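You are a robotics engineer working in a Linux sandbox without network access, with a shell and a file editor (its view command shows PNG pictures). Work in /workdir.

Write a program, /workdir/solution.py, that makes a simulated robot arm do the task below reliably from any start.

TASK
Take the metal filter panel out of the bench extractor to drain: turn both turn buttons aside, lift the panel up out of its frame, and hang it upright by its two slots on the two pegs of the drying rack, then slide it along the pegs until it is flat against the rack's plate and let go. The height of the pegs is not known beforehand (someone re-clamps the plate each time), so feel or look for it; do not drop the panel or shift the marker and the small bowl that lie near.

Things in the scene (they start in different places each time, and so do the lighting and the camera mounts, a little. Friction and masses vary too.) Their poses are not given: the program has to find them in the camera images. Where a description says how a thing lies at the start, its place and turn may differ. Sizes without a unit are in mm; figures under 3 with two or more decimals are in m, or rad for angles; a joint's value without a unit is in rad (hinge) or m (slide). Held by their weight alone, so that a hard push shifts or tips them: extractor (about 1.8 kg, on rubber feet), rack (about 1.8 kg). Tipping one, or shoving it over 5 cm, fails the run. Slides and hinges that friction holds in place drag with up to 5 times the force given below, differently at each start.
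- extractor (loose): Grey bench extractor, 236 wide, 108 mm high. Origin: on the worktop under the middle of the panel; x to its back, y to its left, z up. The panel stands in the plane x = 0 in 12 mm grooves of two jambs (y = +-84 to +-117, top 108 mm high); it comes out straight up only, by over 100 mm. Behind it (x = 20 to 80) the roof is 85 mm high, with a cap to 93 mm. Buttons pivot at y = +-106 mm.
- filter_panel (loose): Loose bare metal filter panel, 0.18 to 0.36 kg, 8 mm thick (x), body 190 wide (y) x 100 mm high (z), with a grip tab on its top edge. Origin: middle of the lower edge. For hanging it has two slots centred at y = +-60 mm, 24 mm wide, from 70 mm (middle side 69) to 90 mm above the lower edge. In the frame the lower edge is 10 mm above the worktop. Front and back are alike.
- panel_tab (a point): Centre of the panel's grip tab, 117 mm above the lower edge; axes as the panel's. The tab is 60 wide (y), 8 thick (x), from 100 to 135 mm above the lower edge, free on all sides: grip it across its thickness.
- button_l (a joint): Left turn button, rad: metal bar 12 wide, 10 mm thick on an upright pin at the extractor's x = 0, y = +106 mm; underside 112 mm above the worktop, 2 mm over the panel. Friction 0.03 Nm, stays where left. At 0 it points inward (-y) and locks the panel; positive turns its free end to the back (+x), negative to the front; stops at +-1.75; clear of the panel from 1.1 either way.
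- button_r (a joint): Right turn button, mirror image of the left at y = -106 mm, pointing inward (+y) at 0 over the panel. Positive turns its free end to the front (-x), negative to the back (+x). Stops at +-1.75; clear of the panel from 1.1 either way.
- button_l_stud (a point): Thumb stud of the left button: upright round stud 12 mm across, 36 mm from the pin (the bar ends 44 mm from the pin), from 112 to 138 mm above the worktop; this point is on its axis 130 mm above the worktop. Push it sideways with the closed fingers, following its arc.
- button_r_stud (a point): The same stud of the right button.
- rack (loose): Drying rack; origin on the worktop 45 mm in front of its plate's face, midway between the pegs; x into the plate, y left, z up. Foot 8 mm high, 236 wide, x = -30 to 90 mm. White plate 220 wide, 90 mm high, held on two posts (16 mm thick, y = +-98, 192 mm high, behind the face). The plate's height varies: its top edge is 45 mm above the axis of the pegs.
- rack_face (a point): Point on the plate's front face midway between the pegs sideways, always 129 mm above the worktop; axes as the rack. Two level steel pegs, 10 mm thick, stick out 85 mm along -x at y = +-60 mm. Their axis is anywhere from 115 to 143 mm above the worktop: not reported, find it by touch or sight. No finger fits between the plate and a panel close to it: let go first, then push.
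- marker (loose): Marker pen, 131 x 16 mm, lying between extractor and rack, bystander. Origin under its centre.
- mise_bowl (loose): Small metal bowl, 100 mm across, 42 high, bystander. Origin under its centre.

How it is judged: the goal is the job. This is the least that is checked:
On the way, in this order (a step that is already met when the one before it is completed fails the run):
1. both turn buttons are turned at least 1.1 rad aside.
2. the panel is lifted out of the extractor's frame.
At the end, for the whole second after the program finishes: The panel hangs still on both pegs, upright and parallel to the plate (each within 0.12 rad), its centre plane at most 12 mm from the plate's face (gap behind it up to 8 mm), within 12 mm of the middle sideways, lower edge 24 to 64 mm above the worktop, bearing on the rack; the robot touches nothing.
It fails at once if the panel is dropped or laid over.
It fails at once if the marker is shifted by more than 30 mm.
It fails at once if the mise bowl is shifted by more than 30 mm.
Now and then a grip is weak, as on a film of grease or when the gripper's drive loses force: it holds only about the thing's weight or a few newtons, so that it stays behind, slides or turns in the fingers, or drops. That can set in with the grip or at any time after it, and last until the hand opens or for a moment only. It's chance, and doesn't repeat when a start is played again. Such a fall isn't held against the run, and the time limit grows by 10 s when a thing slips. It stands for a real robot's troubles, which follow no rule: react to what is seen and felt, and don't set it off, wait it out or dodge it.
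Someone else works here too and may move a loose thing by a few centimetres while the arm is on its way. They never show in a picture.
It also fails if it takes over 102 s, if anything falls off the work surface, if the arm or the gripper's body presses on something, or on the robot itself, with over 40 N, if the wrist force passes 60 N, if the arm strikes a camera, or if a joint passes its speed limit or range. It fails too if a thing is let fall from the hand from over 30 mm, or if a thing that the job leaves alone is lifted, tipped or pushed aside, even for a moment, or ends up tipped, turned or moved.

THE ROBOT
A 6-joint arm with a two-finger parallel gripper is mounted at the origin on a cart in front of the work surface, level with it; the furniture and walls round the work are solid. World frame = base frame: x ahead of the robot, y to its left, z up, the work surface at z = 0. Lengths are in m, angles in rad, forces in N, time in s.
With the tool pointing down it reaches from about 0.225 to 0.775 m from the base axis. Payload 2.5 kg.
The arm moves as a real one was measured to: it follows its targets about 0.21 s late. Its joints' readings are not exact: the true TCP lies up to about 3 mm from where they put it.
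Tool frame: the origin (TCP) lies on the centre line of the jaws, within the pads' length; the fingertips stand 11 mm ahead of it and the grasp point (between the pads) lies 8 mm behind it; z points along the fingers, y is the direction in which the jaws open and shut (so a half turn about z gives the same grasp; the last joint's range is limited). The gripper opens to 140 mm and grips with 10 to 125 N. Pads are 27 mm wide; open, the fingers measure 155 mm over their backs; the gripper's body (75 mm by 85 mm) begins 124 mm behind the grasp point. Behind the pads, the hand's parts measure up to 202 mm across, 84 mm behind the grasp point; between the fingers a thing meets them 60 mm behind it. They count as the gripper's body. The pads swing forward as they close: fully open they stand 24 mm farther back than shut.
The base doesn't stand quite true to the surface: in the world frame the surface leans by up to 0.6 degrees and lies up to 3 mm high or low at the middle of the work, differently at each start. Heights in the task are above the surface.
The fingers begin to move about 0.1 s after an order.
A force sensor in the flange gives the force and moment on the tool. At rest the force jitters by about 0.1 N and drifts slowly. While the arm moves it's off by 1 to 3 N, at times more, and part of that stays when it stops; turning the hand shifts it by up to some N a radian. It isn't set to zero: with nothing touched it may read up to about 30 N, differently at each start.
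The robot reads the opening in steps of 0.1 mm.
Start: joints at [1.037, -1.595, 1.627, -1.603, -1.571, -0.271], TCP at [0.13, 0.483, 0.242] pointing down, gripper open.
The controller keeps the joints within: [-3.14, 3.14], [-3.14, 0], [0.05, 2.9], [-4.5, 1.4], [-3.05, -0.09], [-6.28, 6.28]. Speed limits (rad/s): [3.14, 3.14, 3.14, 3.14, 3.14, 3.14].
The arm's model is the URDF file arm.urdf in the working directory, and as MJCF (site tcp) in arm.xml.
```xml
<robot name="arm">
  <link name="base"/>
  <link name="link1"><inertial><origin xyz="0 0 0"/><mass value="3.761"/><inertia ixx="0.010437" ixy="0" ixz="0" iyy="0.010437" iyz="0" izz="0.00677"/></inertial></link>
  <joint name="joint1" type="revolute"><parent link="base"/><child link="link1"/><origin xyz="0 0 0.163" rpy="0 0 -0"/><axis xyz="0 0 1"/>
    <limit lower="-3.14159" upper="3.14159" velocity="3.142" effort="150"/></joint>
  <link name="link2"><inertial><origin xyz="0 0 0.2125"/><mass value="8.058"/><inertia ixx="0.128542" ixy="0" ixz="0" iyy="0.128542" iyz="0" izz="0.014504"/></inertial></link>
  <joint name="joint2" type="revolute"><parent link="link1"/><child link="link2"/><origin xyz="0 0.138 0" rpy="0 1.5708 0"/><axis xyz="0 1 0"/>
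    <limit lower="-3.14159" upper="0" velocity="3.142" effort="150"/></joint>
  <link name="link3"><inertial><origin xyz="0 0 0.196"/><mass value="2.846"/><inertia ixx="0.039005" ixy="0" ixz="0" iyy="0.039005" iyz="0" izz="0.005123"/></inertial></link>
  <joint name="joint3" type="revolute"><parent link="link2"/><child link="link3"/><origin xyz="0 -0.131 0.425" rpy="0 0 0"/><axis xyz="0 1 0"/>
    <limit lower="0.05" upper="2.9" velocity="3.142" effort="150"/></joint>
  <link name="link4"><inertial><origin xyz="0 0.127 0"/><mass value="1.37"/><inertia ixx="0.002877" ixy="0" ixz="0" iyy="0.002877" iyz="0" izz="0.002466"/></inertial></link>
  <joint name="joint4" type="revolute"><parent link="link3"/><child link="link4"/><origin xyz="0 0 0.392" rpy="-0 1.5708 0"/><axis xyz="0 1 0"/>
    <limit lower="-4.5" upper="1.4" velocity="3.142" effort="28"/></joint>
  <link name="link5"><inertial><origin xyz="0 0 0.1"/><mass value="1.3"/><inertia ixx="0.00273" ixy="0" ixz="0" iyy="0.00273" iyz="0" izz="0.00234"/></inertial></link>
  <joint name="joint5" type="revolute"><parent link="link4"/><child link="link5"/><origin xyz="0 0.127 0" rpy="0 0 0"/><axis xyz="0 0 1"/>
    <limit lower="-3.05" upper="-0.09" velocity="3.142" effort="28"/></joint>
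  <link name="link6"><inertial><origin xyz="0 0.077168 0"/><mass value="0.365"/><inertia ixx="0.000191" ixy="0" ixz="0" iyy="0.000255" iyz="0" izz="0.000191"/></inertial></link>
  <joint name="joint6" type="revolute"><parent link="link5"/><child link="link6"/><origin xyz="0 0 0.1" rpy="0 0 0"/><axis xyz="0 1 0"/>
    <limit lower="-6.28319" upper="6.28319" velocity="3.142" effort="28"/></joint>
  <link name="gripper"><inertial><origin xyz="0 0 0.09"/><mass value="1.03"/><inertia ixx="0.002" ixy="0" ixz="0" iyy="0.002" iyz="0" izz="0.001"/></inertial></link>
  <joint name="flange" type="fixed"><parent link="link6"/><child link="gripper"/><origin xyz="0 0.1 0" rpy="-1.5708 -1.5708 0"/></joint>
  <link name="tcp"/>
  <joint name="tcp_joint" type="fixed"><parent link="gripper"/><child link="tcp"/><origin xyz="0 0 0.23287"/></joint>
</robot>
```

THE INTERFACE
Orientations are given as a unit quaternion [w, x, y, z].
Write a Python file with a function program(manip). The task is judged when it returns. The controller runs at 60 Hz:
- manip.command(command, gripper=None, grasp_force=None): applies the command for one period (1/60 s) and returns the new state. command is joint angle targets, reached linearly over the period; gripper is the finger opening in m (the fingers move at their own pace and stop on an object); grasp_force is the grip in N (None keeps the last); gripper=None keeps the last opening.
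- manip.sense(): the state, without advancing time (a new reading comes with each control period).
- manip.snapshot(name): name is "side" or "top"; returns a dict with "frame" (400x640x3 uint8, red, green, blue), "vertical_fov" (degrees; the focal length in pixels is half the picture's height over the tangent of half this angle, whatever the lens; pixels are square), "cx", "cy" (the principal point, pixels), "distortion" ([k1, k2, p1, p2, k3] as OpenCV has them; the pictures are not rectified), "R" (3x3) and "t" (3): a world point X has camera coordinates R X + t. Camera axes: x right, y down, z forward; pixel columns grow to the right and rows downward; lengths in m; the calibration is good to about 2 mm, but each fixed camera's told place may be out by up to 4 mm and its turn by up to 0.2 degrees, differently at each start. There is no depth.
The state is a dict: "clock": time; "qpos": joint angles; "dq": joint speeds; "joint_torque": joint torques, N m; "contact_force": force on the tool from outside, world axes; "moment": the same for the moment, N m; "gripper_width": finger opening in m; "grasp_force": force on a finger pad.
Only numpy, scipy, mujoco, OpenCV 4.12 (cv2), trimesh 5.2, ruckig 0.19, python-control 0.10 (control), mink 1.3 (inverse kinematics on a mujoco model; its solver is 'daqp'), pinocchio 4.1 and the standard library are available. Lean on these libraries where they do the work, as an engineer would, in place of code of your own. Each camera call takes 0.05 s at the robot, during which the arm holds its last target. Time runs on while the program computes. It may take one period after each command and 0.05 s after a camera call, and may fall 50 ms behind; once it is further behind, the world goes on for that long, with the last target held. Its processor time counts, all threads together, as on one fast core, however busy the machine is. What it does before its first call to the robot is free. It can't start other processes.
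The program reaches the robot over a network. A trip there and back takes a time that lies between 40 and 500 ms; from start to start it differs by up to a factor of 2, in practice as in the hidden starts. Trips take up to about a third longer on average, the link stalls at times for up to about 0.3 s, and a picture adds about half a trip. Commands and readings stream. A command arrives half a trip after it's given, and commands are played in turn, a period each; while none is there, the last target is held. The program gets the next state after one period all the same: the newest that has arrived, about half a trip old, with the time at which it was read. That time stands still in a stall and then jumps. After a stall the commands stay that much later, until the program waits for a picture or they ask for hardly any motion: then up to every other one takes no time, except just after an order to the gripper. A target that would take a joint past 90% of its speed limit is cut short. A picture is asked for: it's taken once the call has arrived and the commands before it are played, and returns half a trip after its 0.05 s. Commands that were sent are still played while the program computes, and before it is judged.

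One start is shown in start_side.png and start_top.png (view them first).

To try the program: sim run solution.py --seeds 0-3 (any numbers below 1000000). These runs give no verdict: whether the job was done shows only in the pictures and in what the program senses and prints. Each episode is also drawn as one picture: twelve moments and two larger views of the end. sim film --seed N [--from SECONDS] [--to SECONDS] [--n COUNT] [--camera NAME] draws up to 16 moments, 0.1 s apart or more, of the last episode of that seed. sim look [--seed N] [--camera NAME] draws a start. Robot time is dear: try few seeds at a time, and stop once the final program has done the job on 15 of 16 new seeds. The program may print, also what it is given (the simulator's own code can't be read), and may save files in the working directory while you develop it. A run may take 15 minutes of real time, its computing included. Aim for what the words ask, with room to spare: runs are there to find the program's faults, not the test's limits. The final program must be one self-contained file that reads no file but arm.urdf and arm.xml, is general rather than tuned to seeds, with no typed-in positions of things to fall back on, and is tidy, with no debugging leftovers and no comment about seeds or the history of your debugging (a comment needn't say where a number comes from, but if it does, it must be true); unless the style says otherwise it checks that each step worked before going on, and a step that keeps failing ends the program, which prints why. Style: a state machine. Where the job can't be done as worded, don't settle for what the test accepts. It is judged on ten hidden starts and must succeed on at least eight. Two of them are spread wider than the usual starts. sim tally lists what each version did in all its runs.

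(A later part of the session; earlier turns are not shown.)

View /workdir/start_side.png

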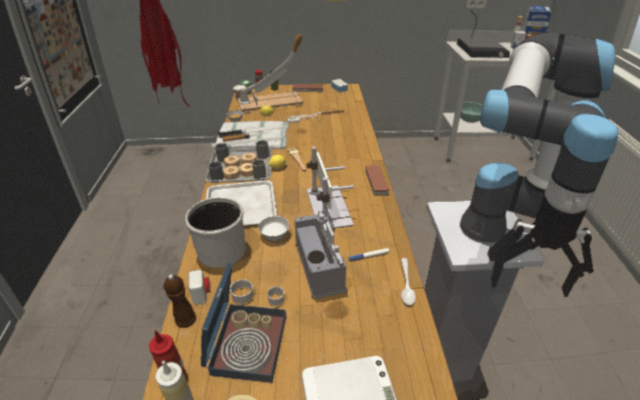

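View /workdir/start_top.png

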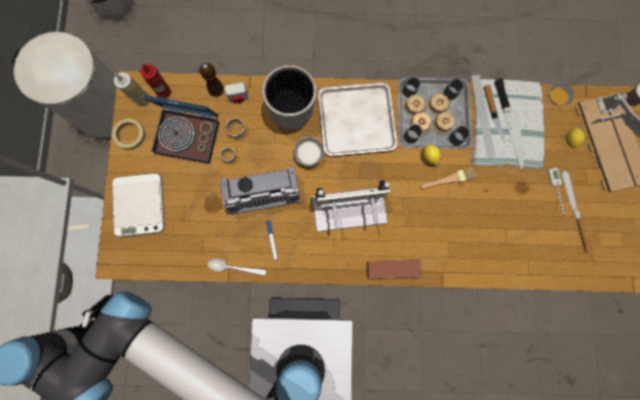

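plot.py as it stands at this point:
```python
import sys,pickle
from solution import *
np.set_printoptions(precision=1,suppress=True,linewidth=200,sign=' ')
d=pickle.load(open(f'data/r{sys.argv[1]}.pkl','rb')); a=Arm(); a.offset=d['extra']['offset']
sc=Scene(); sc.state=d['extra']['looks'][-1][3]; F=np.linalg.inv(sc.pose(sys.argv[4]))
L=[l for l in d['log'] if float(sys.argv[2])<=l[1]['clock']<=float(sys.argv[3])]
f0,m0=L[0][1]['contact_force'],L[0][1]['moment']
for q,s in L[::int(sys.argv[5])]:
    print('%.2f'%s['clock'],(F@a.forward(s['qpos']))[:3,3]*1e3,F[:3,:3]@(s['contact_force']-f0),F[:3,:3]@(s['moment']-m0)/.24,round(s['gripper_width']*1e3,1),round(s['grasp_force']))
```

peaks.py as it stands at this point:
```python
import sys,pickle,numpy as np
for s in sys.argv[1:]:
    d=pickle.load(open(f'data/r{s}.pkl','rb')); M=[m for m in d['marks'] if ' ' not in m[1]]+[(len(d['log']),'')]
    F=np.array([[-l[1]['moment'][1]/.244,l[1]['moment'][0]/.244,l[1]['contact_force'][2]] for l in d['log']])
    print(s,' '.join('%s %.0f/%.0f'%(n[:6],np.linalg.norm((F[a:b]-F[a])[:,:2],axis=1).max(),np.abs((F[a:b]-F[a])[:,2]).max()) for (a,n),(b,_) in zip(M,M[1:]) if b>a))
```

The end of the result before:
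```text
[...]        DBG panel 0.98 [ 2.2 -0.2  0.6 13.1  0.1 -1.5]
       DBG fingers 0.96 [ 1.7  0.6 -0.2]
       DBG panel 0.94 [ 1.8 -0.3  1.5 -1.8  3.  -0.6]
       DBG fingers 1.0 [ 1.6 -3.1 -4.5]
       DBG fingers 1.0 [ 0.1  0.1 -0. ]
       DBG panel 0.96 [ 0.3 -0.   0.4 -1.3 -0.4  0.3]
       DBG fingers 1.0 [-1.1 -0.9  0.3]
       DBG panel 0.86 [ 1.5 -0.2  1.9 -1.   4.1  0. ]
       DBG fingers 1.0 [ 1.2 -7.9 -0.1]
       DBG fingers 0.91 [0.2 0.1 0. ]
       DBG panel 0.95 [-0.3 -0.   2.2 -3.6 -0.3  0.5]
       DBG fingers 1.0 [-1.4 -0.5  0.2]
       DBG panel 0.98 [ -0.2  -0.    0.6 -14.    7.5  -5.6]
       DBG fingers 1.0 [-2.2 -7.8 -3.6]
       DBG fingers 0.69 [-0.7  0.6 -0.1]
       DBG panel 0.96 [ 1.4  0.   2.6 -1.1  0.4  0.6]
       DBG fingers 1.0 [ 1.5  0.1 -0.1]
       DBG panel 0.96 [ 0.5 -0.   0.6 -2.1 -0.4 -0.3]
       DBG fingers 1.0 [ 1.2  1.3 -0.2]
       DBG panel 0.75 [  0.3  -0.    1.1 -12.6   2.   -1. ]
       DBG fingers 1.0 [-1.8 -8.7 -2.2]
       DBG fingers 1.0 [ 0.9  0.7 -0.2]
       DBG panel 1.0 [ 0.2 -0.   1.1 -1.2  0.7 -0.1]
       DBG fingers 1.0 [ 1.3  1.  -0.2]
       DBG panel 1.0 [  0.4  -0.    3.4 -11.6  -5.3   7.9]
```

```bash
cd /workdir; python3 plot.py 12 32.7 35.6 extractor 4; python3 peaks.py 8 9 10 11 12 13; python3 plot.py 13 48 50.6 plate 8; python3 plot.py 8 40.2 41.3 rack 8; python3 plot.py 9 38.9 39.7 rack 8;  python3 plot.py 13 3.7 4.5 rack 6; sim tally
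```

```text
32.74 [   1.8    2.2  153.7] [ 0.  0.  0.] [ 0.  0.  0.] 30.0 0
32.81 [   1.6    2.3  149.7] [ 0.6 -0.9  0.4] [ 0.   0.1  0. ] 30.0 0
32.88 [   1.7    2.3  147.3] [ 0.8 -0.3  0.2] [-0.1  0.  -0.1] 30.0 0
32.94 [   1.7    2.3  145.1] [ 0.1 -0.   0.8] [-0. -0. -0.] 30.0 0
33.01 [   1.8    2.2  142. ] [ 0.2 -0.4  1.5] [ 0.1  0.   0. ] 30.0 0
33.08 [   1.8    2.2  138. ] [-0.2 -1.1  1.2] [ 0.   0.1  0. ] 30.0 0
33.13 [   1.8    2.2  134. ] [ 1.1  0.1  1.1] [-0.   0.  -0.1] 30.0 0
33.21 [   1.8    2.2  128.5] [ 0.5 -0.6  1.1] [ 0.  -0.  -0.1] 30.0 0
33.27 [   1.8    2.2  124. ] [ 0.1 -0.2  1.8] [-0.1 -0.  -0.1] 30.0 0
33.34 [   1.7    2.3  118.3] [ 0.5 -0.2  0.5] [-0.1  0.   0. ] 30.0 0
33.40 [   1.7    2.3  114.5] [ 0.2 -0.1  0.8] [-0.   0.  -0.1] 30.0 0
33.48 [   1.6    2.4  110.9] [ 0.3 -0.6  0.5] [-0.   0.1 -0. ] 30.0 0
33.54 [   1.7    2.3  109. ] [ 1.  -0.4  0.2] [-0. -0. -0.] 30.0 0
33.61 [   1.6    2.3  107.9] [ 0.7 -0.4 -0.3] [-0.1 -0.1 -0. ] 30.0 0
33.67 [   1.7    2.3  107.3] [ 0.7 -0.   0.5] [-0.  -0.  -0.1] 30.0 0
33.74 [   1.7    2.3  107. ] [ 1.2 -0.3  0.2] [-0.1  0.  -0.1] 30.0 0
33.81 [   1.7    2.3  106.8] [ 1.  -0.3  0.5] [-0.1 -0.  -0.1] 30.0 0
33.88 [   1.7    2.3  106.7] [ 1.2 -0.5  0.6] [-0.   0.  -0.1] 30.0 0
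33.94 [   1.7    2.3  106.7] [ 1.  -0.4  0.8] [-0.   0.1 -0.1] 30.0 0
34.01 [   1.7    2.3  106.6] [ 1.4 -0.3  0.4] [-0.1  0.1 -0.1] 29.2 0
34.08 [   1.7    2.3  106.6] [ 0.9 -0.3  0.7] [-0.1  0.1 -0.1] 13.9 0
34.14 [   1.8    2.2  106.9] [ 0.4  0.3  3.9] [ 0.6  1.  -0.2] 5.5 79
34.21 [   1.8    2.2  106.9] [ 0.5  0.3  4. ] [ 0.4  0.8 -0.1] 5.5 79
34.27 [   1.8    2.2  106.9] [ 0.4  0.2  4. ] [ 0.3  1.1 -0.1] 5.5 79
34.34 [   1.7    2.3  106.8] [ 1.3 -0.5 -0.3] [-0.4 -0.3 -0.1] 7.0 32
34.41 [   1.7    2.2  106.7] [ 1.  -0.3  0.9] [-0.3  0.2 -0.1] 7.7 11
34.48 [   1.7    2.3  106.7] [ 0.8 -0.4  1.3] [-0.2  0.2 -0.1] 7.7 10
34.53 [   1.7    2.3  106.6] [ 0.7 -0.4  1.1] [-0.2  0.2 -0.1] 7.7 10
34.60 [   1.7    2.2  106.7] [ 0.9 -0.4  1.3] [-0.2  0.2 -0.1] 7.7 10
35.02 [   1.7    2.3  106.7] [ 0.9 -0.5  1. ] [-0.3  0.2 -0.1] 7.7 10
35.09 [   1.7    2.3  106.6] [ 0.9 -0.3  1.3] [-0.2  0.2 -0.1] 7.7 10
35.16 [   1.7    2.3  106.7] [ 0.8 -0.5  1.1] [-0.2  0.2 -0.1] 7.7 10
35.23 [   1.7    2.3  106.6] [ 0.5 -0.4  1.1] [-0.3  0.2 -0. ] 7.7 10
35.29 [   1.7    2.3  106.7] [ 0.8 -0.3  1.3] [-0.2  0.2 -0.1] 7.7 10
35.35 [   1.7    2.3  106.6] [ 0.8 -0.4  0.5] [-0.   0.  -0.1] 13.6 0
35.42 [   1.7    2.3  106.6] [ 1.1 -0.1  0.5] [-0.   0.  -0.1] 21.9 0
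35.49 [   1.7    2.3  106.6] [ 0.9 -0.1  0.4] [-0.   0.  -0.1] 22.0 0
35.56 [   1.7    2.3  106.6] [ 1.  -0.1  0.7] [-0.1  0.  -0.1] 22.0 0
8 survey 0/0 calibr 4/8 turn_b 7/3 check_ 1/3 grip 1/9 lift 1/7 carry 1/3 offer 0/1 thread 0/1 hang 3/9 find_p 1/2 push_h 5/3 inspec 1/3
9 survey 0/0 calibr 6/10 turn_b 10/3 check_ 1/4 grip 7/10 lift 4/10 carry 2/3 offer 0/1 thread 0/1 hang 3/8 find_p 1/2 push_h 9/4 inspec 1/3
10 survey 0/0 calibr 6/11 turn_b 13/4 check_ 2/3 grip 3/6 lift 1/9 carry 1/3 offer 0/1 thread 0/1 hang 3/10 find_p 1/2 push_h 8/3 inspec 2/3
11 survey 0/0 calibr 5/9 turn_b 11/5 check_ 0/3 grip 1/6 lift 1/9 carry 1/4 offer 0/1 thread 0/1 hang 3/8 find_p 1/3 push_h 7/3 inspec 0/2
12 survey 0/0 calibr 6/10 turn_b 7/3 check_ 1/4 grip 3/11 lift 0/3 find_p 1/2 check_ 0/0 grip 3/11 lift 1/10 carry 2/3 offer 1/1 thread 0/1 hang 3/10 find_p 1/3 push_h 7/3 inspec 1/2
13 survey 0/0 calibr 6/10 turn_b 12/5 check_ 1/5 grip 2/11 lift 1/9 carry 2/3 offer 0/1 thread 0/1 hang 3/10 find_p 1/2 push_h 7/4 inspec 1/2
48.01 [14.7 -0.  15.2] [ 0.  0.  0.] [ 0.  0.  0.] 5.7 79
48.14 [14.8 -0.  15.2] [ 0.2  0.1 -0.1] [ 0.  -0.   0.1] 5.7 79
48.27 [14.8 -0.  14.9] [ 0.4  0.2 -0.3] [ 0.  0. -0.] 5.7 79
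48.41 [14.8 -0.  14.5] [ 0.1  0.1 -0.2] [ 0.   0.   0.1] 5.7 79
48.54 [14.8 -0.  14. ] [ 0.3  0.1 -0.6] [ 0.1 -0.   0.1] 5.7 79
48.67 [14.8 -0.  13.6] [ 0.6 -0.  -0.2] [ 0.   0.   0.1] 5.7 79
48.81 [14.8 -0.  13.1] [ 0.5  0.1 -0.2] [ 0.   0.   0.1] 5.7 79
48.94 [14.8 -0.  12.6] [ 0.5  0.7 -0.2] [ 0.  0.  0.] 5.7 79
49.08 [14.8 -0.  12.2] [ 0.5  0.5 -0.3] [ 0.   0.   0.1] 5.7 79
49.21 [14.8 -0.  11.7] [ 0.6  0.4 -0.2] [ 0.  0.  0.] 5.7 79
49.34 [14.8 -0.  11.3] [ 0.7  0.5 -0.5] [ 0.1  0.   0.1] 5.7 79
49.48 [14.8 -0.  10.8] [ 0.5  0.4 -0.8] [ 0. -0.  0.] 5.7 79
49.60 [14.8 -0.  10.4] [ 0.2  0.1 -0.4] [ 0. -0.  0.] 5.7 79
49.74 [14.8 -0.   9.9] [ 0.3  0.6 -0.3] [ 0.  0. -0.] 5.7 79
49.86 [14.8 -0.   9.5] [ 0.1  0.5 -0.2] [ 0.1  0.   0.1] 5.7 79
50.00 [14.8 -0.   9. ] [ 0.5  0.7 -0.5] [ 0.   0.   0.1] 5.7 79
50.14 [14.8 -0.   8.5] [ 0.1  0.5  0.3] [ 0.   0.1 -0. ] 5.7 79
50.27 [15.  -0.   8.3] [-1.3  0.3  4.9] [-0.5  1.8 -0.1] 5.7 79
50.41 [ 15.1   0.    8.2] [-2.2  0.2  9.4] [-0.8  3.  -0.2] 5.7 80
50.54 [ 15.    0.    8.2] [ 0.   0.5  2.7] [-0.  -0.   0.1] 17.6 0
40.20 [-100.7  -14.8  278.4] [ 0.  0.  0.] [ 0.  0.  0.] 5.5 79
40.33 [-100.5  -15.   253.8] [-1.4  1.  -1.6] [ 0.  0. -0.] 5.5 79
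40.47 [-100.3  -15.2  223.2] [ 0.3  1.2 -2.3] [-0.  -0.1  0. ] 5.5 79
40.61 [-100.4  -15.2  189.6] [ 0.3 -1.  -3.1] [-0. -0.  0.] 5.5 79
40.74 [-100.7  -14.8  164.8] [ 2.3  1.1 -3.9] [ 0. -0.  0.] 5.5 79
40.88 [-101.   -14.5  152.1] [ 1.4  0.8 -2.3] [-0.  -0.   0.1] 5.5 79
41.01 [-101.   -14.4  147.7] [ 0.3  0.4 -2. ] [ 0.  -0.1 -0. ] 5.5 79
41.14 [-101.   -14.4  146.4] [-0.2  0.6 -1.9] [-0. -0.  0.] 5.5 79
38.90 [-66.5   7.5 243.1] [ 0.  0.  0.] [ 0.  0.  0.] 5.5 78
39.03 [-66.4   7.5 211. ] [ 0.6 -1.1  1.8] [-0.  -0.   0.1] 5.5 78
39.16 [-66.7   7.5 183.6] [ 1.8 -0.3 -2. ] [ 0.  -0.   0.1] 5.5 78
39.30 [-67.2   7.5 163.7] [ 0.5  0.4 -2.6] [ 0.1  0.1  0.1] 5.5 78
39.42 [-67.4   7.6 156.7] [ 0.9  0.3 -1.4] [ 0.  0.  0.] 5.5 78
39.56 [-67.5   7.6 154.2] [ 0.9  0.6 -1.1] [ 0.  0.  0.] 5.5 78
39.70 [-67.5   7.6 153.5] [ 0.8 -0.1 -0.8] [ 0.   0.   0.1] 5.5 78
3.70 [-260.8  228.   229.2] [ 0.  0.  0.] [ 0.  0.  0.] 5.9 0
3.80 [-216.3  200.7  229.4] [ 2.2 -0.2  4.2] [-0.1 -0.   0.1] 5.9 0
3.90 [-175.   168.7  229.5] [ 3.5  0.   3.8] [-0.1 -0.1  0.1] 5.9 0
3.99 [-140.5  135.7  229.6] [ 4.4 -0.6  4.9] [-0.2 -0.2  0.1] 5.9 0
4.10 [-104.6   92.7  229.6] [ 3.2  0.4  2.3] [-0.2 -0.2  0.1] 5.9 0
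4.20 [-76.2  49.9 229.7] [ 2.1  1.6  0.6] [-0.3 -0.3  0.1] 5.9 0
4.30 [-53.    4.7 229.6] [ 3.7 -0.5  3.5] [-0.3 -0.3  0.2] 5.9 0
4.40 [-34.9 -42.5 229.6] [ 3.5 -1.4  3.9] [-0.4 -0.3  0.2] 5.9 0
4.49 [-23.1 -86.9 229.4] [ 4.7 -1.5  3.3] [-0.4 -0.3  0.2] 5.9 0
version 1, cap.py: 4 runs, on seeds 0-3; peak wrist force 0 N, highest fall 0 mm, largest shift of a thing to be left alone 0 mm
version 2, cap.py: 10 runs, on seeds 4-13; peak wrist force 0 N, highest fall 0 mm, largest shift of a thing to be left alone 0 mm
version 3, exp1.py: 1 runs, on seeds 11; peak wrist force 15 N, highest fall 0 mm, largest shift of a thing to be left alone 0 mm
version 4, dev.py: 2 runs, on seeds 0-1; peak wrist force 18 N, highest fall 0 mm, largest shift of a thing to be left alone 0 mm
version 5, dev.py: 6 runs, on seeds 2-7; peak wrist force 35 N, highest fall 0 mm, largest shift of a thing to be left alone 0 mm
version 6, dev.py: 6 runs, on seeds 8-13; peak wrist force 10 N, highest fall 0 mm, largest shift of a thing to be left alone 0 mm
The program as it stands hasn't run.
```

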